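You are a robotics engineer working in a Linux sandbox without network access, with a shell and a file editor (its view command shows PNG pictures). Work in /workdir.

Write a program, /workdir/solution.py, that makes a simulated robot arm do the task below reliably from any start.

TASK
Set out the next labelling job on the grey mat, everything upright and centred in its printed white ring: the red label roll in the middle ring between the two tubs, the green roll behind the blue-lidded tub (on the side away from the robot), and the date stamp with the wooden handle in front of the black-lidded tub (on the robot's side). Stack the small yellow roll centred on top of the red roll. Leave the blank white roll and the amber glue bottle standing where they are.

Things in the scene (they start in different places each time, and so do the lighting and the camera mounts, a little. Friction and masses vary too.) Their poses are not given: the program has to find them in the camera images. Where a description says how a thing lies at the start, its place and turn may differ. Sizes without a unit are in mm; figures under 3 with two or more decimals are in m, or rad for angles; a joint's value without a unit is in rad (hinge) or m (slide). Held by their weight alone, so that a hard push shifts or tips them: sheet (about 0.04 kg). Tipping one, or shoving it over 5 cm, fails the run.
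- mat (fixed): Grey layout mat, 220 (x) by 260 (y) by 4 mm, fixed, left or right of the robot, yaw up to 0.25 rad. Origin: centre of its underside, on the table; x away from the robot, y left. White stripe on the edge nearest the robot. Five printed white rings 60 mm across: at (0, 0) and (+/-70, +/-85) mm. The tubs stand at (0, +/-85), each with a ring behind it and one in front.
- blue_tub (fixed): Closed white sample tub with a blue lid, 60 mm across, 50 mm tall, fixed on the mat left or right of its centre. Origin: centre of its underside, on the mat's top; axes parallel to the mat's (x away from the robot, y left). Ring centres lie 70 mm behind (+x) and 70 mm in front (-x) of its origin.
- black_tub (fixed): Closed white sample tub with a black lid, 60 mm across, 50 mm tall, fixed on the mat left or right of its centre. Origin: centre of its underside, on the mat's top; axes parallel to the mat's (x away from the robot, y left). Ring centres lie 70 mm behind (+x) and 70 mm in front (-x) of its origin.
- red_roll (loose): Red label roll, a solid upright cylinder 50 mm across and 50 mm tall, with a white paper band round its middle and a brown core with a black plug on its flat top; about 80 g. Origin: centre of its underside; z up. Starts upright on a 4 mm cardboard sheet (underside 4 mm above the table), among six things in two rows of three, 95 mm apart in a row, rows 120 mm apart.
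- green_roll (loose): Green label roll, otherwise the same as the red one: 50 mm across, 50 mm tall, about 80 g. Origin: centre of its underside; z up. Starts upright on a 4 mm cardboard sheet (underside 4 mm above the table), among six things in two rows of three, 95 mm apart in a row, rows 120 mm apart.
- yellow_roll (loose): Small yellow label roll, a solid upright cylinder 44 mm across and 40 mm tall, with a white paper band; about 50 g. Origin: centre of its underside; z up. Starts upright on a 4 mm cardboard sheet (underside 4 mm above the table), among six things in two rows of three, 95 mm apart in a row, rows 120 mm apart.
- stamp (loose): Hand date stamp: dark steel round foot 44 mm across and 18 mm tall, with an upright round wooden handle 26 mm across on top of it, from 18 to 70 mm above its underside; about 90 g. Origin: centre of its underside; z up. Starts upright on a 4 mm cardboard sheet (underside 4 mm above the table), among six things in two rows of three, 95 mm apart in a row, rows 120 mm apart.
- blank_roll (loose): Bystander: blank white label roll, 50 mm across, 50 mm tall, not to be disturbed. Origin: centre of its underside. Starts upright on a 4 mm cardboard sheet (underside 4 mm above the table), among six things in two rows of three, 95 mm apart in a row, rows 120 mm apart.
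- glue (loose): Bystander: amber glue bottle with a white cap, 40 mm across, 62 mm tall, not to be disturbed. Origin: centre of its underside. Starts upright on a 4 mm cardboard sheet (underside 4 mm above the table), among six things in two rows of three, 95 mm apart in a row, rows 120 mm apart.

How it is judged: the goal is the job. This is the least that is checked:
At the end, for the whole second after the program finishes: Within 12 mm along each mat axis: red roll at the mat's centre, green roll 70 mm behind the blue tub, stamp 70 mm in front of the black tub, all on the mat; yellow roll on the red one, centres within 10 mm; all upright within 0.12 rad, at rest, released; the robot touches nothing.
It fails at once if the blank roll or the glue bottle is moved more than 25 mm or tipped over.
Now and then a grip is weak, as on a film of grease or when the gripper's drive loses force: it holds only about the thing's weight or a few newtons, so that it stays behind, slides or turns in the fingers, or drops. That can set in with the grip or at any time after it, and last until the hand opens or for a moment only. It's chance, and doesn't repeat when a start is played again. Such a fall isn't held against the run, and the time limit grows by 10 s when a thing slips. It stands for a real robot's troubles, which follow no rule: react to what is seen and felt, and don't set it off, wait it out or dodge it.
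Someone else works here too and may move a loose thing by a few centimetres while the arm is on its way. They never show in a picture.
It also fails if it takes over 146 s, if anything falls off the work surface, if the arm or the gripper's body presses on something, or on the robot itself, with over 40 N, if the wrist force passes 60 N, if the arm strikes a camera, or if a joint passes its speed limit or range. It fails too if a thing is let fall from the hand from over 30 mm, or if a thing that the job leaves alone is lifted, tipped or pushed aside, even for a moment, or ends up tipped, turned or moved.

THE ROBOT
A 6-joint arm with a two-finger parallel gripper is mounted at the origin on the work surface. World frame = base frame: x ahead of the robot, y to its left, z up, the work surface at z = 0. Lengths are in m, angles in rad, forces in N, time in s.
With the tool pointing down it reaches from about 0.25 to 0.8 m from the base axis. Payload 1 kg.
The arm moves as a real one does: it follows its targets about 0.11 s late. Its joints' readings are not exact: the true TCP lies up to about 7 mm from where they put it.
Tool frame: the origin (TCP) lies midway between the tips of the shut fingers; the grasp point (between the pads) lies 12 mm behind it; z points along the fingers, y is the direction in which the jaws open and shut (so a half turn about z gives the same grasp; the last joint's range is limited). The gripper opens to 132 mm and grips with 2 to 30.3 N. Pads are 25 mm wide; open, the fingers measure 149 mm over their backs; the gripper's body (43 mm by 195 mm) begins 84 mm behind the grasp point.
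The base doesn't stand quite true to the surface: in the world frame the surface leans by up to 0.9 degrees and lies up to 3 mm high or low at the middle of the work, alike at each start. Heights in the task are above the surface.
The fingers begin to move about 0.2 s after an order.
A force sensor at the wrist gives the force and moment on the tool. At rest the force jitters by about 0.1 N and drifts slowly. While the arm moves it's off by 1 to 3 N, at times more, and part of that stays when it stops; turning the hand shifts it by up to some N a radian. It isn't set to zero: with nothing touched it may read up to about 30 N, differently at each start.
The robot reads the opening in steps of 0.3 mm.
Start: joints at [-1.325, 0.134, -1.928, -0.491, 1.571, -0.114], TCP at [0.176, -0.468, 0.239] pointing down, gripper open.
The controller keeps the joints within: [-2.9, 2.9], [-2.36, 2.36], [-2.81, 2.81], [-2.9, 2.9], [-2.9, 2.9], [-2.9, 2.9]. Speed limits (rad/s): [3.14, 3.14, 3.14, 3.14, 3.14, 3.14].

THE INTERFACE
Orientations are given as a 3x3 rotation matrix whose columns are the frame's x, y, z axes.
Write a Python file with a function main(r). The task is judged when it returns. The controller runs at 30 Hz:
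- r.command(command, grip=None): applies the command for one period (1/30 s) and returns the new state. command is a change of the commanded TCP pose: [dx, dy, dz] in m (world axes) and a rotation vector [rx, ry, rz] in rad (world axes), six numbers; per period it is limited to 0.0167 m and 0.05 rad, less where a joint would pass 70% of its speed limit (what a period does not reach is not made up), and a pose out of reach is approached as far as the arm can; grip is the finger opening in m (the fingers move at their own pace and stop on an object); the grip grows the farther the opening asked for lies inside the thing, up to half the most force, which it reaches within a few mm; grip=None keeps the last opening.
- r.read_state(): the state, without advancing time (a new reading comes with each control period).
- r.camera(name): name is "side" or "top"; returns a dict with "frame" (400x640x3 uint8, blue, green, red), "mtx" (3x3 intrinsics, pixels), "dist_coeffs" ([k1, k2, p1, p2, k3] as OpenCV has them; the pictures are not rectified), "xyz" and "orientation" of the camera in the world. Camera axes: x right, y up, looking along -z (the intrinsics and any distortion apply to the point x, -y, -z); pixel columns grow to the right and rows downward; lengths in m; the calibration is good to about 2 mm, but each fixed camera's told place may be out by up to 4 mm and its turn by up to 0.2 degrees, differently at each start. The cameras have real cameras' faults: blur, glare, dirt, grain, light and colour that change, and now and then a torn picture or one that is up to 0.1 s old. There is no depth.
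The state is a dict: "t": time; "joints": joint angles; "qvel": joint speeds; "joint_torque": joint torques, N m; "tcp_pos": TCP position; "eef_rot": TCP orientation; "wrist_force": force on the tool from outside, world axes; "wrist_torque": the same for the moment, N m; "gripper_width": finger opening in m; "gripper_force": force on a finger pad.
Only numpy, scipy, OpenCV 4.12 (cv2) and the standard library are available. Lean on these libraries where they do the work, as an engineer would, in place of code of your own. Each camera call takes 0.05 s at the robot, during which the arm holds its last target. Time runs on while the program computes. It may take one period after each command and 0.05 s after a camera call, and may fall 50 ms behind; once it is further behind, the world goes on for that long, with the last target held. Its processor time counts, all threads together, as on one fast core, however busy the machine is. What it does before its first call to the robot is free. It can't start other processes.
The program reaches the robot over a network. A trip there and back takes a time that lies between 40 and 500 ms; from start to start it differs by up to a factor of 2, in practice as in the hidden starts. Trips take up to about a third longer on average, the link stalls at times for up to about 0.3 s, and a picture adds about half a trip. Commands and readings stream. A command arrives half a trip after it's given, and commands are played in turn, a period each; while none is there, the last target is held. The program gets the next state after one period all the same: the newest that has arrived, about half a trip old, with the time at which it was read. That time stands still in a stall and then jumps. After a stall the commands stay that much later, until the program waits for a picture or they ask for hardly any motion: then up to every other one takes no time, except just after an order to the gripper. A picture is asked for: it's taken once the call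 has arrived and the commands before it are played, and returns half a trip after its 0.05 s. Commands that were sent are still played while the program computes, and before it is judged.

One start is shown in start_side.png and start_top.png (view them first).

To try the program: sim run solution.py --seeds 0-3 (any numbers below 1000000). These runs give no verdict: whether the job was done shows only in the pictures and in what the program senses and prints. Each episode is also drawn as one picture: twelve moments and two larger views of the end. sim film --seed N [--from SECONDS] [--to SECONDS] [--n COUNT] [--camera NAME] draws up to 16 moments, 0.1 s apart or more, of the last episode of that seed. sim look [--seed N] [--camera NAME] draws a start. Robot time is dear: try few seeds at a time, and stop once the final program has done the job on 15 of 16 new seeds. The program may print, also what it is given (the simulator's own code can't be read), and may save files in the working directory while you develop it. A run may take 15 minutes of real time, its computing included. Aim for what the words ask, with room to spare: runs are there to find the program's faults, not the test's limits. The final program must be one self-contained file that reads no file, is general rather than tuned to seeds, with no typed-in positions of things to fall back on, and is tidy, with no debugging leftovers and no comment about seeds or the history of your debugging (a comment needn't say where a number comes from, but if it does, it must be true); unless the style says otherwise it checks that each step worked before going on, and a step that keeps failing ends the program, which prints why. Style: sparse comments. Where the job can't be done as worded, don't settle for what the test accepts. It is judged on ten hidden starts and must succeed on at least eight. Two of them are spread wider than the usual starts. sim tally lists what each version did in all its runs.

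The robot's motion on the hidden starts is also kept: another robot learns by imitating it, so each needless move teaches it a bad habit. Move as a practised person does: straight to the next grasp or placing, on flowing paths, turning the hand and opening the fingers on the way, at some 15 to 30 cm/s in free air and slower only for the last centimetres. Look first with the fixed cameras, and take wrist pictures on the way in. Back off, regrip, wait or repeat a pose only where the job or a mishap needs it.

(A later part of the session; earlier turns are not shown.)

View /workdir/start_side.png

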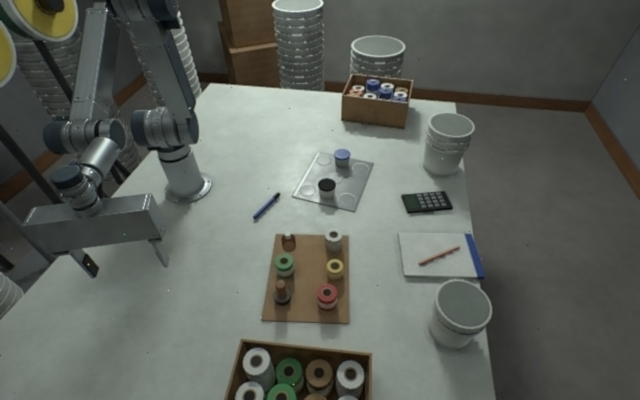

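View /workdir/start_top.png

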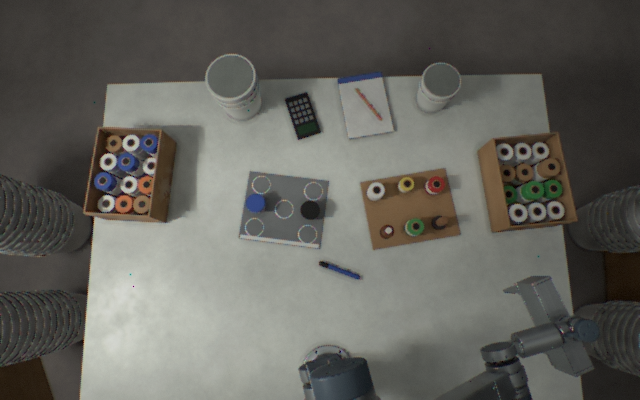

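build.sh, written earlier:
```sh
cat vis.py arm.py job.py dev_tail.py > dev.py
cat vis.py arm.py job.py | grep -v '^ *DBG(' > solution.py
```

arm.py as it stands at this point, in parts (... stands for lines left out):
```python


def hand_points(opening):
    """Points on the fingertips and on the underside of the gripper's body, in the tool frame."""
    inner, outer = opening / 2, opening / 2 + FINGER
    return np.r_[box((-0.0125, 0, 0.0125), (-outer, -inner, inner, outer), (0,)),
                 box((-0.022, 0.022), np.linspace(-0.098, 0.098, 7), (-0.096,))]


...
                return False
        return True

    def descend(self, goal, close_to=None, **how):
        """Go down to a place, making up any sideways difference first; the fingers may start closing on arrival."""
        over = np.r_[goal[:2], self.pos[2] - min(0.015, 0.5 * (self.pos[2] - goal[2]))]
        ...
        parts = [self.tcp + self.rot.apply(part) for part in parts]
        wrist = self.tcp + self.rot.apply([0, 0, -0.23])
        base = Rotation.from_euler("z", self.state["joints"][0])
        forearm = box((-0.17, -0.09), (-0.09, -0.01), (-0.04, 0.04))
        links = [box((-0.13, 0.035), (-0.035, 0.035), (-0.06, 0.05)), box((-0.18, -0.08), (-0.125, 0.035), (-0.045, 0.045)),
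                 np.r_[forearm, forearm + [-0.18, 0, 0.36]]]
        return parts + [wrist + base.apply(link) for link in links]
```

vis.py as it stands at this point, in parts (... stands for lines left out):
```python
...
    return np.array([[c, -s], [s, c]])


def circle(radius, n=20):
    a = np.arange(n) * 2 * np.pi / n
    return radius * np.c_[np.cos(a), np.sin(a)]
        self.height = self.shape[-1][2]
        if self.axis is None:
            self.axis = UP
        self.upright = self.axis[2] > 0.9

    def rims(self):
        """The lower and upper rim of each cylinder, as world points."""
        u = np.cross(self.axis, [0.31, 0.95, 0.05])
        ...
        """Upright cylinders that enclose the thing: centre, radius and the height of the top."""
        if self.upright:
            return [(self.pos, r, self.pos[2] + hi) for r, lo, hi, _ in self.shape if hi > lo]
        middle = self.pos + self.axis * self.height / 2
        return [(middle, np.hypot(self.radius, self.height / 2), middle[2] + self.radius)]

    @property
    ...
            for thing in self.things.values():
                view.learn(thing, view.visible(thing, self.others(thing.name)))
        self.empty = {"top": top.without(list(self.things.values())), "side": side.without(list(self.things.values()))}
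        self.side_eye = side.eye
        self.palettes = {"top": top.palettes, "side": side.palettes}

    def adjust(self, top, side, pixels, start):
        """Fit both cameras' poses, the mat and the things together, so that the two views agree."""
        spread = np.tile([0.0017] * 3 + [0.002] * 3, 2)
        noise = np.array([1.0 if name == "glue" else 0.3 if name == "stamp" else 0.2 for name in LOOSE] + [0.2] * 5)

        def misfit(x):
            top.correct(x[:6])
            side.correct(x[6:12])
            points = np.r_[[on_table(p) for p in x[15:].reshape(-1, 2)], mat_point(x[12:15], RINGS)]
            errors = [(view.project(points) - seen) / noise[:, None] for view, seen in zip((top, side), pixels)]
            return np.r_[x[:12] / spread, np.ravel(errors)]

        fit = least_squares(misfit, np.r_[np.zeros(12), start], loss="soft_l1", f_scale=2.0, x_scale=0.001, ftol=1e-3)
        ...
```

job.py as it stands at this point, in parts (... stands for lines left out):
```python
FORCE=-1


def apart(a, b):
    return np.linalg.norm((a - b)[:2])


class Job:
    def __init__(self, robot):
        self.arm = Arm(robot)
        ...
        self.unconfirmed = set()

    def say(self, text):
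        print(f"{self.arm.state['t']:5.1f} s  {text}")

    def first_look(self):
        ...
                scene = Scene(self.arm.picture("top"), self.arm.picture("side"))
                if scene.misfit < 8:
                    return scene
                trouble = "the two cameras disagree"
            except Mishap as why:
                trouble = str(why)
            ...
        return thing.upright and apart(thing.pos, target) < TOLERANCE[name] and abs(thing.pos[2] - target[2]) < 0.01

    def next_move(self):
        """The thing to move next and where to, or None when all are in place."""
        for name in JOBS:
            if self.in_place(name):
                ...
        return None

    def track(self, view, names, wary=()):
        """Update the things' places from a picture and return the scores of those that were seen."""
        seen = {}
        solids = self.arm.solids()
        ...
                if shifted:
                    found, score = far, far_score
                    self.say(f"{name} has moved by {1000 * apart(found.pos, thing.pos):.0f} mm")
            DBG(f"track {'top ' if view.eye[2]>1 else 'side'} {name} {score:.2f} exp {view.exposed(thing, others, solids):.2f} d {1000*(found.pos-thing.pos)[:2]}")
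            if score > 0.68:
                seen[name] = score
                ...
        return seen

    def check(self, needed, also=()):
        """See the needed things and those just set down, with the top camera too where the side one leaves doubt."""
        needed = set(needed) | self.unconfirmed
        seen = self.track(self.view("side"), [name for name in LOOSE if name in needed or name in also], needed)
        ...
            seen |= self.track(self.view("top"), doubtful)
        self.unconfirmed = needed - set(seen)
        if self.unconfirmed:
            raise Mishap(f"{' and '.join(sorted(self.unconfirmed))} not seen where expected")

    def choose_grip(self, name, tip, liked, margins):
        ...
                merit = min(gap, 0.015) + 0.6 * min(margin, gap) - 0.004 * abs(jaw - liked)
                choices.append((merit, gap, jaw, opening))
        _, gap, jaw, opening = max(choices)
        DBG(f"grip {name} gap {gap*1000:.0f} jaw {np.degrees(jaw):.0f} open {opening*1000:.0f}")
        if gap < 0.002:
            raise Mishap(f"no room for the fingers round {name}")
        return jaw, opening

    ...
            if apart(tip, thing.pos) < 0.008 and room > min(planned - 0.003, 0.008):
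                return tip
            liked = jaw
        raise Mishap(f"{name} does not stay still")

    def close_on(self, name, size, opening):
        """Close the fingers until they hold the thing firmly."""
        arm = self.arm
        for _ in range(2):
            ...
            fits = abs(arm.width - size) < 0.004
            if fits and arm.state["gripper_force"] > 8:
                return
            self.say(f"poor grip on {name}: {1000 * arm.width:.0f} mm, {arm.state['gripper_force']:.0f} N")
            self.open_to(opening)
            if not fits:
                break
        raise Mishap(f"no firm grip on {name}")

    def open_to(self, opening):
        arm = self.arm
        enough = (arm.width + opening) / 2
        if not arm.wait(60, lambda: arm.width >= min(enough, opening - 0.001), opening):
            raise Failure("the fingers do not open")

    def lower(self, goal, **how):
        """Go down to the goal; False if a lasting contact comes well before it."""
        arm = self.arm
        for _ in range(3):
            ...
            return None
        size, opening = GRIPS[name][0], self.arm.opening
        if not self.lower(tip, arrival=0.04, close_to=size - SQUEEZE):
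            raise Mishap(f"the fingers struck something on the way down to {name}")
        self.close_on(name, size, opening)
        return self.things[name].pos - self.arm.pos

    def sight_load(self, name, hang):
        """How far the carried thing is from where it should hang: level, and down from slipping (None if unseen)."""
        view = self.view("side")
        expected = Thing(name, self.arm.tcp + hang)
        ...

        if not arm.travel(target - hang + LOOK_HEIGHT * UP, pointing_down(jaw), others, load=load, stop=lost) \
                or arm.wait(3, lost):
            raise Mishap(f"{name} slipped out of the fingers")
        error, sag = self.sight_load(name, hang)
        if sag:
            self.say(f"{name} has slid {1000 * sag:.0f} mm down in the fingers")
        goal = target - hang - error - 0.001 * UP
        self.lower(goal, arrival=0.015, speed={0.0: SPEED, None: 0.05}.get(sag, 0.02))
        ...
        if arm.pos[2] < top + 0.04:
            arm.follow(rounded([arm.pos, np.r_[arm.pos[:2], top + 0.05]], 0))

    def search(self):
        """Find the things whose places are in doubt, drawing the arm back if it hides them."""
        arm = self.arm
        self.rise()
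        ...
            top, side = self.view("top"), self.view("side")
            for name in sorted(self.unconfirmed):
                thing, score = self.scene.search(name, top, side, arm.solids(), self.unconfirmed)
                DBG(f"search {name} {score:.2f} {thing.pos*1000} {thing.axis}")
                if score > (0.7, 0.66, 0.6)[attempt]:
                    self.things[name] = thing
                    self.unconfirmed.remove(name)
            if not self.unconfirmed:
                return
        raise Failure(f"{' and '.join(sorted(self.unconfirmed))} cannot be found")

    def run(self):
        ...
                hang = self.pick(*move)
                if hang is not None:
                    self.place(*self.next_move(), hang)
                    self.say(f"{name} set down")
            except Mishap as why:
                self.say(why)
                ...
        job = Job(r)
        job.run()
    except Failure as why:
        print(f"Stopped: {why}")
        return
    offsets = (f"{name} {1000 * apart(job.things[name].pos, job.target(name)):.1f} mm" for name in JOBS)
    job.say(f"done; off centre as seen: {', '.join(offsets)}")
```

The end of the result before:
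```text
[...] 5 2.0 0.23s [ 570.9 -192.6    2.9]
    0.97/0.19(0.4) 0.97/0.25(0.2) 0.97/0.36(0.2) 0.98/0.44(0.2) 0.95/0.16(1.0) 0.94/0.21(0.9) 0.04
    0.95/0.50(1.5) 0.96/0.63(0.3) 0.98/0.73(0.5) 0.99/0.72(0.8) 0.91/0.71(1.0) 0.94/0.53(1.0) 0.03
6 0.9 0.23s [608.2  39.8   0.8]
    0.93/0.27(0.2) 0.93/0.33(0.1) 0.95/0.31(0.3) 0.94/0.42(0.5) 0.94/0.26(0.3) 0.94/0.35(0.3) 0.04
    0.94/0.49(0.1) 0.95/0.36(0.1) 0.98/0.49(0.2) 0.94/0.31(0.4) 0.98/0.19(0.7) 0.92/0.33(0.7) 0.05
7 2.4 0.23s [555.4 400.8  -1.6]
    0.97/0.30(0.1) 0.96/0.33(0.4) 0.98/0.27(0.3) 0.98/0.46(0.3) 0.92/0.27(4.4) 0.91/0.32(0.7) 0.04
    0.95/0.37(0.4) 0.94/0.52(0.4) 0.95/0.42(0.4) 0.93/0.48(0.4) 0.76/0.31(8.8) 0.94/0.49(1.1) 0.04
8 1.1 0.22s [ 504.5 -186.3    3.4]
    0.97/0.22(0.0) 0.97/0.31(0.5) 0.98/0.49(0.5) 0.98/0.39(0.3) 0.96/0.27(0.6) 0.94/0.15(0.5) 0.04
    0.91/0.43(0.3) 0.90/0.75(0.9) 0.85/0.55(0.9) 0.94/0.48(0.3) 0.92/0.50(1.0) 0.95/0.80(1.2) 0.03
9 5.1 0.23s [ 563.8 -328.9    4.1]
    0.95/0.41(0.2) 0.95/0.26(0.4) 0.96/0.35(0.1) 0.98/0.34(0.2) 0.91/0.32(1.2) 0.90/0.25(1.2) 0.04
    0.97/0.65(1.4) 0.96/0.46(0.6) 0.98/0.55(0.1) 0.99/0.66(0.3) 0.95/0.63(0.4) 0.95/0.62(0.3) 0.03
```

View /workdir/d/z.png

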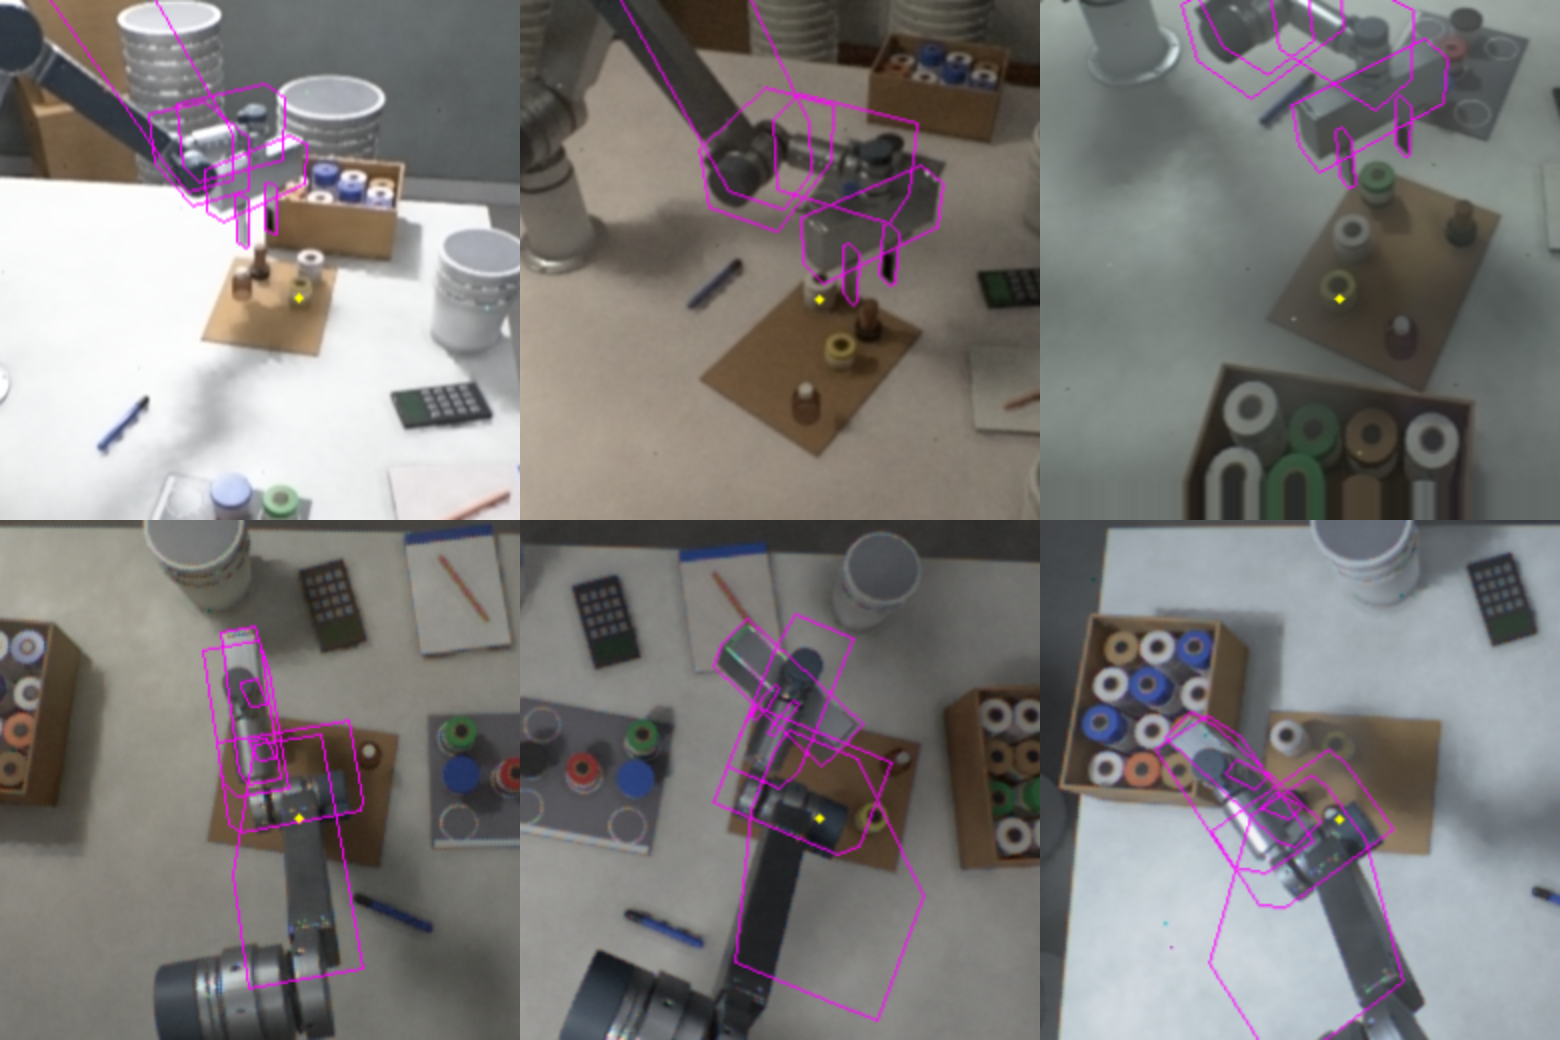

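```bash
cd /workdir; python3 - <<'E'
s=open('arm.py').read()
s=s.replace("forearm = box((-0.17, -0.09), (-0.09, -0.01), (-0.04, 0.04))","forearm = box((-0.2, -0.13), (-0.085, -0.025), (-0.03, 0.03))")
s=s.replace("""        links = [box((-0.13, 0.035), (-0.035, 0.035), (-0.06, 0.05)), box((-0.18, -0.08), (-0.125, 0.035), (-0.045, 0.045)),
                 np.r_[forearm, forearm + [-0.18, 0, 0.36]]]""","""        links = [box((-0.13, 0.035), (-0.035, 0.035), (-0.06, 0.04)),
                 box((-0.2, -0.12), (-0.12, 0.03), (-0.04, 0.04)),
                 np.r_[forearm, forearm + [-0.22, 0, 0.32]]]""")
s=s.replace("brake=8","brake=6")
s=s.replace("""(-outer, -inner, inner, outer), (0,)),
                 box((-0.022, 0.022), np.linspace(-0.098, 0.098, 7), (-0.096,))]""","""(-outer, -inner, inner, outer), (0, -0.04)),
                 box((-0.022, 0.022), np.linspace(-0.098, 0.098, 7), (-0.096, -0.13))]""").replace("Points on the fingertips and on the underside of the gripper's body","Points on the fingers and on the gripper's body")
s=s.replace("    def descend(",'''    def move_to_height(self, z):
        self.follow(rounded([self.pos, np.r_[self.pos[:2], z]], 0))

    def descend(''')
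open('arm.py','w').write(s)

s=open('vis.py').read()
s=s.replace('''        noise = np.array([1.0 if name == "glue" else 0.3 if name == "stamp" else 0.2 for name in LOOSE] + [0.2] * 5)
''','''        noise = np.full((2, len(LOOSE) + len(RINGS), 1), 0.2)  # pixels
        noise[:, LOOSE.index("stamp")] = 0.35
        noise[:, LOOSE.index("glue"), 0] = 0.4, 2.0
''').replace('''            errors = [(view.project(points) - seen) / noise[:, None] for view, seen in zip((top, side), pixels)]
''','''            errors = (np.array([top.project(points), side.project(points)]) - pixels) / noise
''')
s=s.replace("        self.upright = self.axis[2] > 0.9\n","        self.upright = self.axis[2] > 0.9\n        self.middle = self.pos + self.axis * self.height / 2\n")
s=s.replace('''        middle = self.pos + self.axis * self.height / 2
        return [(middle, np.hypot(self.radius, self.height / 2), middle[2] + self.radius)]''','''        return [(self.middle, np.hypot(self.radius, self.height / 2), self.middle[2] + self.radius)]''')
a=s.index("    def search(")
s=s[:a]+'''    def resting(self, name, middle, heading=None):
        """The thing standing at a place, or lying there with its top towards a heading."""
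        height = self.support(middle)
        if heading is None:
            return Thing(name, on_table(middle, height))
        thing = Thing(name, np.zeros(3), np.array([np.cos(heading), np.sin(heading), 0]))
        return Thing(name, on_table(middle, height + thing.radius) - thing.middle, thing.axis)

    def search(self, name, views, solids, others):
        """Look all over the work area for a thing standing, perched on another or lying; returns it and its score."""
        area = np.array([[WORK[0], -0.52], [WORK[1], -0.52], [WORK[1], 0.52], [WORK[0], 0.52]])

        def judge(thing):
            fits = [view.locate(thing, 0.006, others, solids) for view in views
                    if view.exposed(thing, others, solids) > 0.5]
            if not fits:
                return thing, 0.0
            score = np.mean([fit[1] for fit in fits]) - 20 * max(apart(fits[0][0].pos, fits[-1][0].pos) - 0.005, 0)
            return fits[0][0], score - (0.08 if len(fits) == 1 else 0)

        def sweep(view, heading):
            for y in (-0.26, 0.26):
                middle = view.locate(self.resting(name, np.array([0.5, y]), heading), 0.28, others, solids, area)[0].middle
                yield judge(self.resting(name, middle, heading))

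        def best(fits):
            return max(fits, key=lambda fit: fit[1])

        fit = best([*sweep(views[0], None), *sweep(views[1], None)])
        if fit[1] < 0.88:
            perches = [Thing(name, np.r_[o.pos[:2], o.top]) for o in others if o.upright and o.radius > 0.024]
            fit = best([fit] + [judge(views[0].locate(p, 0.025, others, solids)[0]) for p in perches])
        if fit[1] < 0.88:
            lying = best(f for heading in np.radians(range(0, 360, 45)) for f in sweep(views[0], heading))
            for turns in (range(0, 360, 15), range(-9, 10, 3)):
                middle, (x, y, _) = lying[0].middle, lying[0].axis
                lying = best(judge(self.resting(name, middle, np.arctan2(y, x) + turn)) for turn in np.radians(turns))
            fit = best([fit, lying])
        return fit
'''
s=s.replace("def circle(","def apart(a, b):\n    return np.linalg.norm(a[:2] - b[:2])\n\n\ndef circle(")
open('vis.py','w').write(s)
E
cat > job.py <<'E'


JOBS = ("red", "green", "stamp", "yellow")
# Width of the part that is gripped, and the fingertips' height above the thing's underside.
GRIPS = {"red": (0.05, 0.019), "green": (0.05, 0.019), "yellow": (0.044, 0.015), "stamp": (0.026, 0.032)}
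SQUEEZE = 0.012
FIRM = 8.0  # N on a pad
TOLERANCE = 0.0065  # a thing farther than this from its place is set down again
LOOK_HEIGHT = 0.03  # of a carried thing above its place, when it is checked
ATTEMPTS = 6


def bearing(vector):
    return np.arctan2(vector[1], vector[0])


def leaning(jaw, towards):
    """Tool orientation with the hand leaning 45 degrees towards a level direction."""
    return Rotation.from_rotvec(np.cross(UP, towards) * np.pi / 4) * pointing_down(jaw)


class Job:
    def __init__(self, robot):
        self.arm = Arm(robot)
        self.scene = self.first_look()
        self.things = self.scene.things
        self.unconfirmed = set()
        self.offset_variance = 0.003 ** 2 * np.eye(2)

    def say(self, text):
        print(f"{self.arm.state['t']:5.1f} s  {text}")

    # Looking

    def first_look(self):
        for _ in range(ATTEMPTS):
            try:
                scene = Scene(self.arm.picture("top"), self.arm.picture("side"))
                if scene.misfit < 8:
                    return scene
                trouble = "the two cameras disagree"
            except Mishap as why:
                trouble = str(why)
            self.say(trouble)
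        raise Failure(trouble)

    def view(self, camera):
        return self.scene.view(camera, self.arm.picture(camera))

    def track(self, view, names, needed):
        """Update the things' places from a picture and return the scores of those that were seen."""
        seen = {}
        solids = self.arm.solids()
        for name in names:
            thing, others = self.things[name], self.scene.others(name)
            if view.exposed(thing, others, solids) < (0.4 if name in needed else 0.65):
                continue
            found, score = view.locate(thing, 0.006, others, solids)
            stayed = apart(found.pos, thing.pos) < (0.005 if name in needed - self.unconfirmed else 0.011)
            stacked = thing.pos[2] > table_z(thing.pos) + 0.035
            if not stacked and (score < 0.88 or not stayed):
                far, far_score = view.locate(thing, 0.07, others, solids)
                if far_score > max(0.8, score + 0.1 * stayed) and apart(far.pos, found.pos) > 0.003:
                    found, score, stayed = far, far_score, False
            DBG(f"track {'top ' if view.eye[2]>1 else 'side'} {name} {score:.2f} exp {view.exposed(thing, others, solids):.2f} d {1000*(found.pos-thing.pos)[:2]}")
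            if score > (0.65 if stayed else 0.8):
                seen[name] = score
                if not stayed:
                    self.say(f"{name} is {1000 * apart(found.pos, thing.pos):.0f} mm from where it was")
                if not stayed or name in self.unconfirmed:
                    self.things[name] = found
        return seen

    def check(self, needed, also):
        """See the needed things and those just set down, with the top camera too where the side one leaves doubt."""
        needed = set(needed) | self.unconfirmed
        before = dict(self.things)
        seen = self.track(self.view("side"), [name for name in LOOSE if name in needed or name in also], needed)
        doubtful = [name for name in LOOSE if name in needed and name not in seen
                    or name in self.unconfirmed and seen[name] < 0.8
                    or apart(self.things[name].pos, before[name].pos) > 0.0045]
        solids = self.arm.solids()
        doubtful = [name for name in doubtful if self.scene.top.exposed(self.things[name], (), solids) > 0.5]
        if doubtful:
            seen |= self.track(self.view("top"), doubtful, needed)
        self.unconfirmed = needed - set(seen)
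        if self.unconfirmed:
            raise Mishap(f"{' and '.join(sorted(self.unconfirmed))} not seen where expected")

    def search(self):
        """Find the things whose places are in doubt, drawing the arm back if it hides them."""
        arm = self.arm
        self.rise()
        for attempt, enough in enumerate((0.82, 0.78, 0.68)):
            if attempt == 1:
                aside = np.array([0.2, np.copysign(0.3, arm.pos[1]), 0.17])
                arm.travel(aside, pointing_down(-np.pi + (aside[1] > 0) * 0.7), self.scene.others())
            arm.wait(6, opening=max(arm.opening, 0.07))
            views = self.view("top"), self.view("side")
            self.track(views[0], [name for name in LOOSE if name not in self.unconfirmed], set())
            for name in sorted(self.unconfirmed):
                thing, score = self.scene.search(name, views, arm.solids(), self.scene.others(*self.unconfirmed))
                DBG(f"search {name} {score:.2f} {thing.pos*1000} {thing.axis}")
                if score > enough:
                    self.things[name] = thing
                    self.unconfirmed.remove(name)
            if not self.unconfirmed:
                return
        raise Failure(f"{' and '.join(sorted(self.unconfirmed))} cannot be found")

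    def sight_load(self, name, hang, picked_jaw):
        """How far the carried thing is from where it should hang: level, and down from slipping (None if unseen)."""
        arm = self.arm
        view = self.view("side")
        expected = Thing(name, arm.tcp + hang)
        others, solids = self.scene.others(name), arm.solids()
        found, score = view.locate(expected, 0.006, others, solids)
        far, far_score = view.locate(expected, 0.03, others, solids)
        if far_score > score + 0.03:
            found, score = far, far_score
        sight = expected.pos - view.eye
        axes = turn2(bearing(sight))
        error = (found.pos - expected.pos)[:2]
        beyond, sideways = error @ axes
        DBG(f"load {name} {score:.2f} exp {view.exposed(expected, others, solids):.2f} at {1000*expected.pos[:2]} jaw {np.degrees(self.arm.jaw):.0f} err {1000*error}")
        if score < 0.68 or abs(sideways) > 0.012 or beyond > 0.012:
            return np.zeros(3), None
        # A thing that hangs lower looks nearer to the camera.
        sag = beyond * sight[2] / np.linalg.norm(sight[:2]) if beyond < -0.008 else 0.0
        noise = np.array([1.0 if sag else 0.0028, 0.001]) * (1 if view.exposed(expected, others, solids) > 0.6 else 2)
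        # Kalman update of the offset between hand and cameras; along the pads it cancels between pick and place.
        effect = np.eye(2) - np.outer(turn2(arm.jaw)[:, 1], turn2(picked_jaw)[:, 1])
        prior = effect @ self.offset_variance @ effect.T + 0.0014 ** 2 * np.eye(2)
        inverse = np.linalg.inv(prior + axes @ np.diag(noise ** 2) @ axes.T)
        gain = self.offset_variance @ effect.T @ inverse
        self.offset_variance -= gain @ effect @ self.offset_variance
        arm.recalibrate(np.r_[gain @ error, 0])
        DBG(f"used {1000*prior@inverse@error} offset {1000*arm.offset}")
        return np.r_[(prior @ inverse - gain) @ error, 0], sag

    # Planning

    def target(self, name):
        red = self.things["red"]
        return red.pos + red.height * UP if name == "yellow" else self.scene.rings[name]

    def in_place(self, name):
        thing, target = self.things[name], self.target(name)
        return thing.upright and apart(thing.pos, target) < TOLERANCE and abs(thing.pos[2] - target[2]) < 0.01

    def next_move(self, *first):
        """The thing to move next and where to, or None when all are in place."""
        for name in first + JOBS:
            if self.in_place(name) or name == "yellow" and not self.in_place("red"):
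                continue
            thing, target = self.things[name], self.target(name)
            for other in (self.things[n] for n in JOBS if n != name):
                on_top = other.pos[2] > thing.pos[2] + 0.03 and apart(other.pos, thing.pos) < 0.04
                in_way = other.top > target[2] + 0.01 and apart(other.middle, target) < 0.062
                if on_top or in_way:
                    return other.name, self.scene.free_spot(other.name)
            return name, target
        return None

    def room(self, name, tip, rot, opening):
        return gaps(tip + rot.apply(hand_points(opening)), self.scene.others(name)).min()

    def choose_grip(self, name, tip, jaws, liked, margins):
        """The jaw heading and opening that keep the fingers clear of the neighbours, near the liked heading."""
        choices = []
        for jaw, margin in product(jaws, margins):
            last_joint = bearing(tip) - 0.12 - jaw - np.pi / 2
            if abs(last_joint) < 2.7 and abs(jaw - self.arm.jaw) < 3.1:
                opening = GRIPS[name][0] + 2 * margin
                gap = self.room(name, tip, pointing_down(jaw), opening)
                choices.append((min(gap, 0.015) + 0.6 * min(margin, gap) - 0.004 * abs(jaw - liked), gap, jaw, opening))
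        _, gap, jaw, opening = max(choices, default=(0, 0, 0, 0))
        DBG(f"grip {name} gap {gap*1000:.0f} jaw {np.degrees(jaw):.0f} open {opening*1000:.0f}")
        if gap < 0.002:
            raise Failure(f"no room for the fingers round {name}")
        return jaw, opening

    def placing_grip(self, name, target):
        """Jaw heading and opening for setting down, if possible with the side camera looking between the fingers."""
        across = bearing(target - self.scene.side.eye) - 1.5 * np.pi
        return self.choose_grip(name, target + GRIPS[name][1] * UP, across + HEADINGS, across, (0.008,))

    def room_to_stand_up(self, name, middle, axis):
        """Whether a thing lying like this can be stood up on the spot by rolling the hand over sideways."""
        level = len({self.scene.support(middle[:2] + d) for d in circle(0.04, 8)}) == 1
        reachable = 0.39 < middle[0] < 0.63 and abs(middle[1]) < 0.3 and abs(np.cos(bearing(axis) - bearing(middle))) < 0.4
        return level and reachable and all(
            self.room(name, on_table(middle, 0.018), leaning(bearing(axis) + np.pi / 2, side * axis), 0.08) > 0.012
            for side in (-1, 1))

    # Handling

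    def holds(self, name):
        return self.arm.width > GRIPS[name][0] - 0.005

    def open_to(self, opening, share=0.5):
        arm = self.arm
        enough = min(arm.width + share * (opening - arm.width), opening - 0.003)
        if arm.width < enough and not arm.wait(60, lambda: arm.width >= enough, opening):
            raise Failure("the fingers do not open")

    def close_on(self, name, opening):
        """Close the fingers until they hold the thing firmly."""
        arm = self.arm
        size = GRIPS[name][0]
        for _ in range(2):
            readings = {}

            def closed():
                readings[arm.state["t"]] = arm.width
                still = list(readings.values())[-5:].count(arm.width) == 5
                return arm.width < size + 0.004 and (arm.state["gripper_force"] > FIRM or still)

            arm.wait(45, closed, size - SQUEEZE)
            fits = abs(arm.width - size) < 0.004
            if fits and arm.state["gripper_force"] > FIRM:
                return
            self.say(f"poor grip on {name}: {1000 * arm.width:.0f} mm, {arm.state['gripper_force']:.0f} N")
            self.open_to(opening)
            if not fits:
                break
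        raise Mishap(f"no firm grip on {name}")

    def lower(self, goal, **how):
        """Go down to the goal; False if a lasting contact comes well before it."""
        arm = self.arm
        for _ in range(3):
            rest = arm.upward_force
            if arm.descend(goal, stop=lambda: arm.upward_force > rest + 5, **how) or arm.tcp[2] < goal[2] + 0.004:
                return True
            arm.move_to_height(max(arm.tcp[2] - 0.0005, arm.pos[2]))
            if not arm.wait(8, lambda: arm.upward_force < rest + 1.5):
                break
        return False

    def rise(self):
        """Lift the hand clear of everything near it."""
        top = max([t.top for t in self.scene.others() if apart(t.pos, self.arm.pos) < 0.12] + [0.05])
        if self.arm.pos[2] < top + 0.03:
            self.arm.move_to_height(top + 0.04)

    def approach(self, name, plan):
        """Hover over the thing and look again, until the grasp that plan gives still fits; returns the TCP's goal."""
        arm = self.arm
        for _ in range(ATTEMPTS):
            thing = self.things[name]
            tip, rot, opening = plan(thing)
            room = self.room(name, tip, rot, opening)
            everything = self.scene.others()
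            top = max(t.top for t in everything if apart(t.pos, thing.pos) < 0.1)
            arm.travel(np.r_[tip[:2], top + (0.016 if thing.upright else 0.03)], rot, everything, opening)
            self.check([name], [n for n in LOOSE if apart(self.things[n].pos, thing.pos) < 0.17])
            shift = self.things[name].pos - thing.pos
            if np.linalg.norm(shift) < 0.008 and self.room(name, tip + shift, rot, opening) > min(room - 0.003, 0.008):
                self.open_to(opening, 1)
                return tip + shift
        raise Mishap(f"{name} does not stay still")

    def grasp(self, name, tip):
        opening = self.arm.opening
        if not self.lower(tip, arrival=0.04, close_to=GRIPS[name][0] - SQUEEZE):
            self.open_to(opening, 1)
            raise Mishap(f"the fingers struck something on the way down to {name}")
        self.close_on(name, opening)
        return opening

    def carry(self, name, goal, rot, opening):
        """Take the gripped thing over to a pose; False if it stayed behind at the lift."""
        arm = self.arm
        start, start_rot = arm.pos, arm.rot
        load = arm.rot.inv().apply(self.things[name].rims()[0, :, ::2].reshape(-1, 3) - start)

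        def failing():
            return not self.holds(name) or arm.state["gripper_force"] < FIRM and apart(arm.pos, start) < 0.015

        for _ in range(3):
            if arm.travel(goal, rot, self.scene.others(name), load=load, stop=failing) and not arm.wait(3, failing):
                return True
            arm.wait(6, lambda: not self.holds(name))
            if self.holds(name):
                self.say(f"the grip on {name} is weak: putting it back")
                self.lower(start, rot=start_rot, arrival=0.015, speed=0.05)
                self.open_to(opening)
                self.grasp(name, start)
            elif apart(arm.pos, start) < 0.05:
                self.say(f"{name} stayed behind")
                return False
            else:
                raise Mishap(f"{name} slipped out of the fingers")
        self.lower(start, rot=start_rot, arrival=0.015, speed=0.05)
        self.open_to(opening)
        raise Mishap(f"no firm grip on {name}")

    def transfer(self, name, target):
        """Pick an upright thing and set it down at its target."""
        arm = self.arm
        depth = GRIPS[name][1] * UP
        liked = self.placing_grip(name, target)[0]

        def plan(thing):
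            jaw, opening = self.choose_grip(name, thing.pos + depth, liked + HEADINGS, liked, MARGINS)
            return thing.pos + depth, pointing_down(jaw), opening

        tip = self.approach(name, plan)
        move = self.next_move(name)
        if move is None or move[0] != name:
            return
        target = move[1]
        jaw, release = self.placing_grip(name, target)
        opening = self.grasp(name, tip)
        hang, picked_jaw = self.things[name].pos - arm.pos, arm.jaw
        if not self.carry(name, target - hang + LOOK_HEIGHT * UP, pointing_down(jaw), opening):
            return
        error, sag = self.sight_load(name, hang, picked_jaw)
        if sag:
            self.say(f"{name} has slid {1000 * sag:.0f} mm down in the fingers")
        speed = SPEED if sag == 0 else 0.05 if sag is None else 0.02
        if self.holds(name):
            self.lower(target - hang - error - 0.001 * UP, arrival=0.015, speed=speed)
        if not self.holds(name):
            raise Mishap(f"{name} slipped out of the fingers")
        self.things[name] = Thing(name, target)
        self.unconfirmed.add(name)
        self.open_to(release)
        self.say(f"{name} set down")

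    def stand_up(self, name):
        """Stand a fallen thing up where it lies or, failing room there, first lay it where there is room."""
        arm = self.arm
        thing = self.things[name]
        axis, along = thing.axis, GRIPS[name][1] + 0.012
        on_the_spot = self.room_to_stand_up(name, thing.middle, axis)
        jaws = bearing(axis) + np.pi * np.arange(-2.5, 2)

        def plan(thing):
            hold = thing.pos + along * axis + 0.002 * UP
            jaw, opening = self.choose_grip(name, hold - 0.012 * UP, jaws, bearing(hold) - np.pi, MARGINS)
            rot = leaning(jaw, axis) if on_the_spot else pointing_down(jaw)
            return hold + rot.apply([0, 0, 0.012]), rot, opening

        opening = self.grasp(name, self.approach(name, plan))
        thing = self.things[name]
        if on_the_spot:
            rot = leaning(arm.jaw, -axis)
            goal = self.scene.resting(name, thing.middle)
        else:
            grid = sorted(np.mgrid[0.4:0.63:0.02, -0.28:0.29:0.02].reshape(2, -1).T, key=lambda p: apart(p, thing.middle))
            spot = next((p for p in grid if all(self.room_to_stand_up(name, p + d, np.r_[turn2(bearing(p))[:, 1], 0])
                                                for d in circle(0.006, 4))), None)
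            if spot is None:
                self.open_to(opening)
                raise Failure(f"no room to stand {name} up")
            rot = pointing_down(bearing(spot) - np.pi)
            goal = self.scene.resting(name, spot, bearing((rot * arm.rot.inv()).apply(axis)))
        tip = goal.pos + (rot * arm.rot.inv()).apply(arm.pos - thing.pos)
        if not self.carry(name, tip + LOOK_HEIGHT * UP, rot, opening, 0.03 * on_the_spot):
            return
        self.lower(tip - 0.002 * UP, arrival=0.01, speed=0.04)
        self.things[name] = goal
        self.unconfirmed.add(name)
        self.open_to(opening, 0.9)
        self.say(f"{name} stood up" if on_the_spot else f"{name} laid where there is room")
        self.search()

    def run(self):
        attempts = Counter()
        while True:
            name, target = self.next_move() or (None, None)
            attempts[name] += 1
            if attempts[name] > ATTEMPTS:
                raise Failure(f"{name or 'the layout'} is not in place after {ATTEMPTS} attempts")
            try:
                if name is None:
                    self.rise()
                    self.check(["yellow"], JOBS)
                    if self.next_move() is None:
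                        return
                elif self.things[name].upright:
                    self.transfer(name, target)
                else:
                    self.stand_up(name)
            except Mishap as why:
                self.say(why)
                if name and not self.unconfirmed:
                    self.unconfirmed.add(name)
                self.search()


def main(r):
    try:
        job = Job(r)
        job.run()
    except Failure as why:
        print(f"Stopped: {why}")
        return
    offsets = (f"{name} {1000 * apart(job.things[name].pos, job.target(name)):.1f} mm" for name in JOBS)
    job.say(f"done; off centre as seen: {', '.join(offsets)}")
E
python3 - <<'E'
s=open('job.py').read()
s=s.replace("ATTEMPTS = 6\n","HEADINGS = np.radians(np.arange(-90, 91, 7.5))\nMARGINS = (0.018, 0.014, 0.01, 0.007)  # between a finger and the thing, on the way down\nATTEMPTS = 6\n")
s=s.replace("def carry(self, name, goal, rot, opening):","def carry(self, name, goal, rot, opening, lift=0.0):").replace("            if arm.travel(goal, rot, self.scene.others(name), load=load, stop=failing) and not arm.wait(3, failing):\n","""            if lift:
                arm.move_to_height(start[2] + lift)
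            if arm.travel(goal, rot, self.scene.others(name), load=load, stop=failing) and not arm.wait(3, failing):
""")
open('job.py','w').write(s)
s=open('vis.py').read()
s=s.replace("        self.side_eye = side.eye\n","        self.top, self.side = top, side\n")
open('vis.py','w').write(s)
E
sed -i "s/^def main(r):\n    R=/&/" dev_tail.py; rm -f d/r35013.pkl.bak; mkdir -p d/old; cp d/r[0-9]*.pkl d/old/; sh build.sh; sim run dev.py --seeds 4,8,6,11,12,13 > d/o2.txt; grep -vE "\. grip|track side (blank|glue)|drawn" d/o2.txt
```

```text
seed 4: ran (33.49 s, 0.55 s of it while the program computed)
  peaks (forces smoothed over 0.04 s; joint_speed as a share of its limit): {'wrist_N': 5.9, 'joint_speed': 0.36}
  printed:
    log 35013
          . track side red 0.86 exp 0.98 d [0.6 0.3]
          . track side green 0.89 exp 1.00 d [0.4 0.1]
          . track side yellow 0.90 exp 1.00 d [0.5 0. ]
          . track side stamp 0.92 exp 0.99 d [ 0.9 -2.7]
          . load red 0.90 exp 0.81 at [509.5 289.3] jaw -172 err [-1.4 -2.9]
          . used [-1.5 -1.2] offset [-1.5 -0.3  0. ]
      8.1 s  red set down
          . track side red 0.85 exp 0.76 d [2.9 2.9]
          . track side green 0.88 exp 1.00 d [0.6 0.3]
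          . track side yellow 0.93 exp 1.00 d [0.6 0.3]
          . load green 0.94 exp 0.37 at [563.5 192.7] jaw -130 err [-1.2 -1.8]
          . used [-0.7 -0.6] offset [-1.6 -1.2  0. ]
     15.9 s  green set down
          . track side yellow 0.94 exp 1.00 d [ 0.4 -0. ]
          . track side stamp 0.91 exp 0.99 d [ 1.  -1.4]
          . track top  green 0.94 exp 1.00 d [0.5 2.3]
          . load stamp 0.96 exp 0.41 at [457.6 385.5] jaw -133 err [-0.4  3. ]
          . used [0.1 0.2] offset [-1.6 -1.   0. ]
     23.5 s  stamp set down
          . track side yellow 0.81 exp 1.00 d [0. 1.]
          . track side stamp 0.93 exp 0.98 d [ 1.3 -1. ]
          . load yellow 0.93 exp 0.81 at [512.8 291.1] jaw -172 err [-2.4 -0.1]
          . used [-1.8 -0.2] offset [-2.5 -0.6  0. ]
     31.3 s  yellow set down
          . track side green 0.86 exp 1.00 d [-1.5  1.8]
          . track side yellow 0.82 exp 1.00 d [ 1.  -0.8]
          . track side stamp 0.93 exp 0.70 d [0.3 1.1]
     32.1 s  done; off centre as seen: red 4.1 mm, green 2.3 mm, stamp 1.6 mm, yellow 1.2 mm
seed 8: ran (38.69 s, 0.55 s of it while the program computed)
  peaks (forces smoothed over 0.04 s; joint_speed as a share of its limit): {'wrist_N': 8.62, 'joint_speed': 0.26}
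  printed:
    log 37836
          . track side red 0.86 exp 1.00 d [-0.3  0.5]
          . track side green 0.94 exp 0.94 d [0.2 0.4]
          . track side yellow 0.93 exp 1.00 d [-0.2 -0.3]
      4.5 s  the grip on red is weak: putting it back
          . load red 0.93 exp 0.82 at [498.9 307.4] jaw -172 err [ 0.4 -1.3]
          . used [ 0.2 -0.2] offset [0.2 0.  0. ]
     11.6 s  red set down
          . track side red 0.94 exp 0.62 d [1.4 0.8]
          . track side green 0.83 exp 1.00 d [-2.2  2.4]
          . track side yellow 0.92 exp 1.00 d [-0.2 -0.3]
          . track side stamp 0.84 exp 1.00 d [-0.5  0.6]
          . load green 0.63 exp 0.24 at [555.6 399.1] jaw -115 err [5.1 1.3]
     20.2 s  green set down
          . track side green 0.94 exp 1.00 d [0.6 1.7]
          . track side yellow 0.93 exp 1.00 d [-0.1 -0.2]
          . track side stamp 0.91 exp 0.94 d [-0.4  0.7]
          . load stamp 0.89 exp 0.39 at [439.3 213. ] jaw -115 err [-1.   1.5]
          . used [-0.3 -0.1] offset [ 0.1 -0.1  0. ]
     28.3 s  stamp set down
          . track side yellow 0.82 exp 1.00 d [-0.2  0.1]
          . track side stamp 0.86 exp 1.00 d [-0.4  2.7]
          . load yellow 0.91 exp 0.76 at [498.5 306.6] jaw -172 err [-2.6  2.4]
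          . used [-1.9  0.3] offset [-0.8 -0.   0. ]
     36.5 s  yellow set down
          . track side green 0.94 exp 1.00 d [0.4 0.9]
          . track side yellow 0.84 exp 1.00 d [ 2.3 -1.8]
          . track side stamp 0.88 exp 1.00 d [ 1.5 -2.3]
     37.4 s  done; off centre as seen: red 1.6 mm, green 1.8 mm, stamp 2.8 mm, yellow 2.9 mm
seed 6: ran (31.81 s, 0.47 s of it while the program computed)
  peaks (forces smoothed over 0.04 s; joint_speed as a share of its limit): {'wrist_N': 8.01, 'joint_speed': 0.4}
  printed:
    log 97855
          . track side red 0.89 exp 0.96 d [1.4 0.5]
          . track side green 0.94 exp 1.00 d [0.2 0.3]
          . track side yellow 0.95 exp 1.00 d [-0.4 -0.3]
          . load red 0.92 exp 0.82 at [541.8 127.6] jaw -174 err [-1.3 -0.4]
          . used [-1.2  0.2] offset [-0.9 -0.2  0. ]
      7.9 s  red set down
          . track side red 0.89 exp 0.57 d [ 2.5 -0.3]
          . track side green 0.95 exp 0.96 d [-0.4  0.3]
          . track side yellow 0.96 exp 1.00 d [-0.1  0.2]
          . track side stamp 0.91 exp 1.00 d [-0.3  1.2]
          . load green 0.84 exp 0.30 at [607.5  37.8] jaw -125 err [3.3 3. ]
          . used [1.8 1.5] offset [-0.7  1.7  0. ]
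     14.9 s  green set down
          . track side stamp 0.89 exp 0.98 d [-1.1  1.2]
          . track top  green 0.94 exp 0.99 d [-0.3  3.4]
          . load stamp 0.94 exp 0.39 at [478.2 215.5] jaw -126 err [-0.4  0.5]
          . used [-0.1 -0. ] offset [-0.7  1.7  0. ]
     22.9 s  stamp set down
          . track side yellow 0.91 exp 1.00 d [ 1.2 -0.6]
          . track top  stamp 0.87 exp 1.00 d [-1.3  2. ]
          . load yellow 0.89 exp 0.81 at [545.2 126.2] jaw -174 err [-2.6 -0.9]
          . used [-2.1 -0.4] offset [-1.8  2.   0. ]
     29.6 s  yellow set down
          . track side green 0.86 exp 1.00 d [-0.3  0.8]
          . track side yellow 0.85 exp 1.00 d [ 2.  -0.2]
          . track side stamp 0.95 exp 0.97 d [ 4.  -3.9]
     30.5 s  done; off centre as seen: red 2.5 mm, green 3.4 mm, stamp 2.4 mm, yellow 2.0 mm
seed 11: ran (5.08 s, 1.15 s of it while the program computed)
  peaks (forces smoothed over 0.04 s; joint_speed as a share of its limit): {'wrist_N': 0.04, 'joint_speed': 0.0}
  printed:
    log 98853
      0.4 s  red is not in sight
      1.0 s  stamp is not in sight
      1.7 s  stamp is not in sight
      2.3 s  red is not in sight
      2.9 s  the two cameras disagree
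      3.6 s  red is not in sight
    Stopped: red is not in sight
seed 12: ran (40.3 s, 0.47 s of it while the program computed)
  peaks (forces smoothed over 0.04 s; joint_speed as a share of its limit): {'wrist_N': 11.61, 'joint_speed': 0.39}
  printed:
    log 24248
          . track side red 0.97 exp 0.96 d [0.3 0.1]
          . track side stamp 0.96 exp 0.67 d [-0.7 -0.9]
      6.1 s  red stayed behind
          . track side red 0.96 exp 0.97 d [-2.   0.7]
          . track side stamp 0.96 exp 0.75 d [-0.5 -0.8]
      8.5 s  red stayed behind
          . track side red 0.97 exp 0.93 d [-4.4  0.5]
          . track side stamp 0.96 exp 0.76 d [-0.4 -0.6]
          . load red 0.95 exp 0.83 at [ 507.2 -133.4] jaw -169 err [-0.3 -1.6]
          . used [-0.4 -0.4] offset [-0.1 -0.5  0. ]
     14.0 s  red set down
          . track side red 0.94 exp 0.95 d [ 2.2 -1.2]
          . track side green 0.96 exp 0.95 d [-0.2  0. ]
          . track side yellow 0.96 exp 1.00 d [ 0.2 -0.7]
          . track side stamp 0.94 exp 0.76 d [-0.5 -1. ]
          . load green 0.97 exp 0.41 at [589.2 -58.6] jaw -132 err [1.1 2.3]
          . used [0.7 0.6] offset [-0.   0.3  0. ]
     22.2 s  green set down
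          . track side green 0.95 exp 1.00 d [2.1 2.3]
          . track side yellow 0.96 exp 1.00 d [ 0.2 -0.6]
          . track side stamp 0.95 exp 0.74 d [-0.9 -0.4]
          . load stamp 0.95 exp 0.42 at [ 426.8 -207.3] jaw -131 err [1.4 3.8]
          . used [1.1 1.1] offset [0.1 1.5 0. ]
     30.0 s  stamp set down
          . track side yellow 0.93 exp 1.00 d [ 0.3 -1.2]
          . track side stamp 0.93 exp 1.00 d [ 1.8 -0.4]
          . load yellow 0.94 exp 0.84 at [ 509.7 -134.3] jaw -170 err [-0.7 -0.4]
          . used [-0.5 -0.2] offset [-0.1  1.5  0. ]
     38.0 s  yellow set down
          . track side green 0.97 exp 1.00 d [-0.  0.]
          . track side yellow 0.96 exp 1.00 d [ 1.1 -0.5]
          . track side stamp 0.92 exp 1.00 d [ 0.2 -0.1]
     39.0 s  done; off centre as seen: red 2.5 mm, green 3.1 mm, stamp 1.9 mm, yellow 1.2 mm
seed 13: ran (35.54 s, 0.58 s of it while the program computed)
  peaks (forces smoothed over 0.04 s; joint_speed as a share of its limit): {'wrist_N': 17.52, 'joint_speed': 0.33}
  printed:
    log 61352
          . track side red 0.98 exp 0.84 d [-0.3  0.1]
          . track side green 0.90 exp 0.99 d [-0.5  1. ]
          . track side yellow 0.59 exp 1.00 d [-0.3  0.1]
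          . load red 0.94 exp 0.74 at [ 486.8 -303.5] jaw -163 err [0.3 0.3]
          . used [0.3 0.1] offset [0.3 0.1 0. ]
      9.8 s  red set down
          . track side red 0.94 exp 1.00 d [ 1.  -1.4]
          . track side green 0.95 exp 0.94 d [-0.4  0.6]
          . track side yellow 0.97 exp 0.93 d [0.3 0.6]
          . track side stamp 0.94 exp 1.00 d [-0.6 -0.1]
          . load green 0.91 exp 0.39 at [ 565.6 -226.6] jaw -128 err [-1.6  1.7]
          . used [-0.6 -0.2] offset [ 0.3 -0.4  0. ]
     17.4 s  green set down
          . track side green 0.91 exp 1.00 d [3.  0.8]
          . track side yellow 0.98 exp 1.00 d [0.3 0.5]
          . track side stamp 0.93 exp 0.98 d [-1.1  0.2]
          . load stamp 0.92 exp 0.47 at [ 408.  -379.8] jaw -129 err [-0.4  4.7]
          . used [0.7 1. ] offset [0.3 0.5 0. ]
     24.8 s  stamp set down
          . track side yellow 0.98 exp 1.00 d [0.2 0.5]
          . track side stamp 0.88 exp 1.00 d [ 1.9 -1. ]
          . load yellow 0.95 exp 0.83 at [ 487.7 -304.7] jaw -163 err [-0.4 -0.2]
          . used [-0.3 -0.1] offset [0.1 0.6 0. ]
     33.3 s  yellow set down
          . track side green 0.91 exp 1.00 d [-0.2  0. ]
          . track side yellow 0.96 exp 1.00 d [ 2.2 -1.6]
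          . track side stamp 0.88 exp 1.00 d [-0.1  0.1]
     34.2 s  done; off centre as seen: red 1.7 mm, green 3.1 mm, stamp 2.2 mm, yellow 2.7 mm
6 run
```

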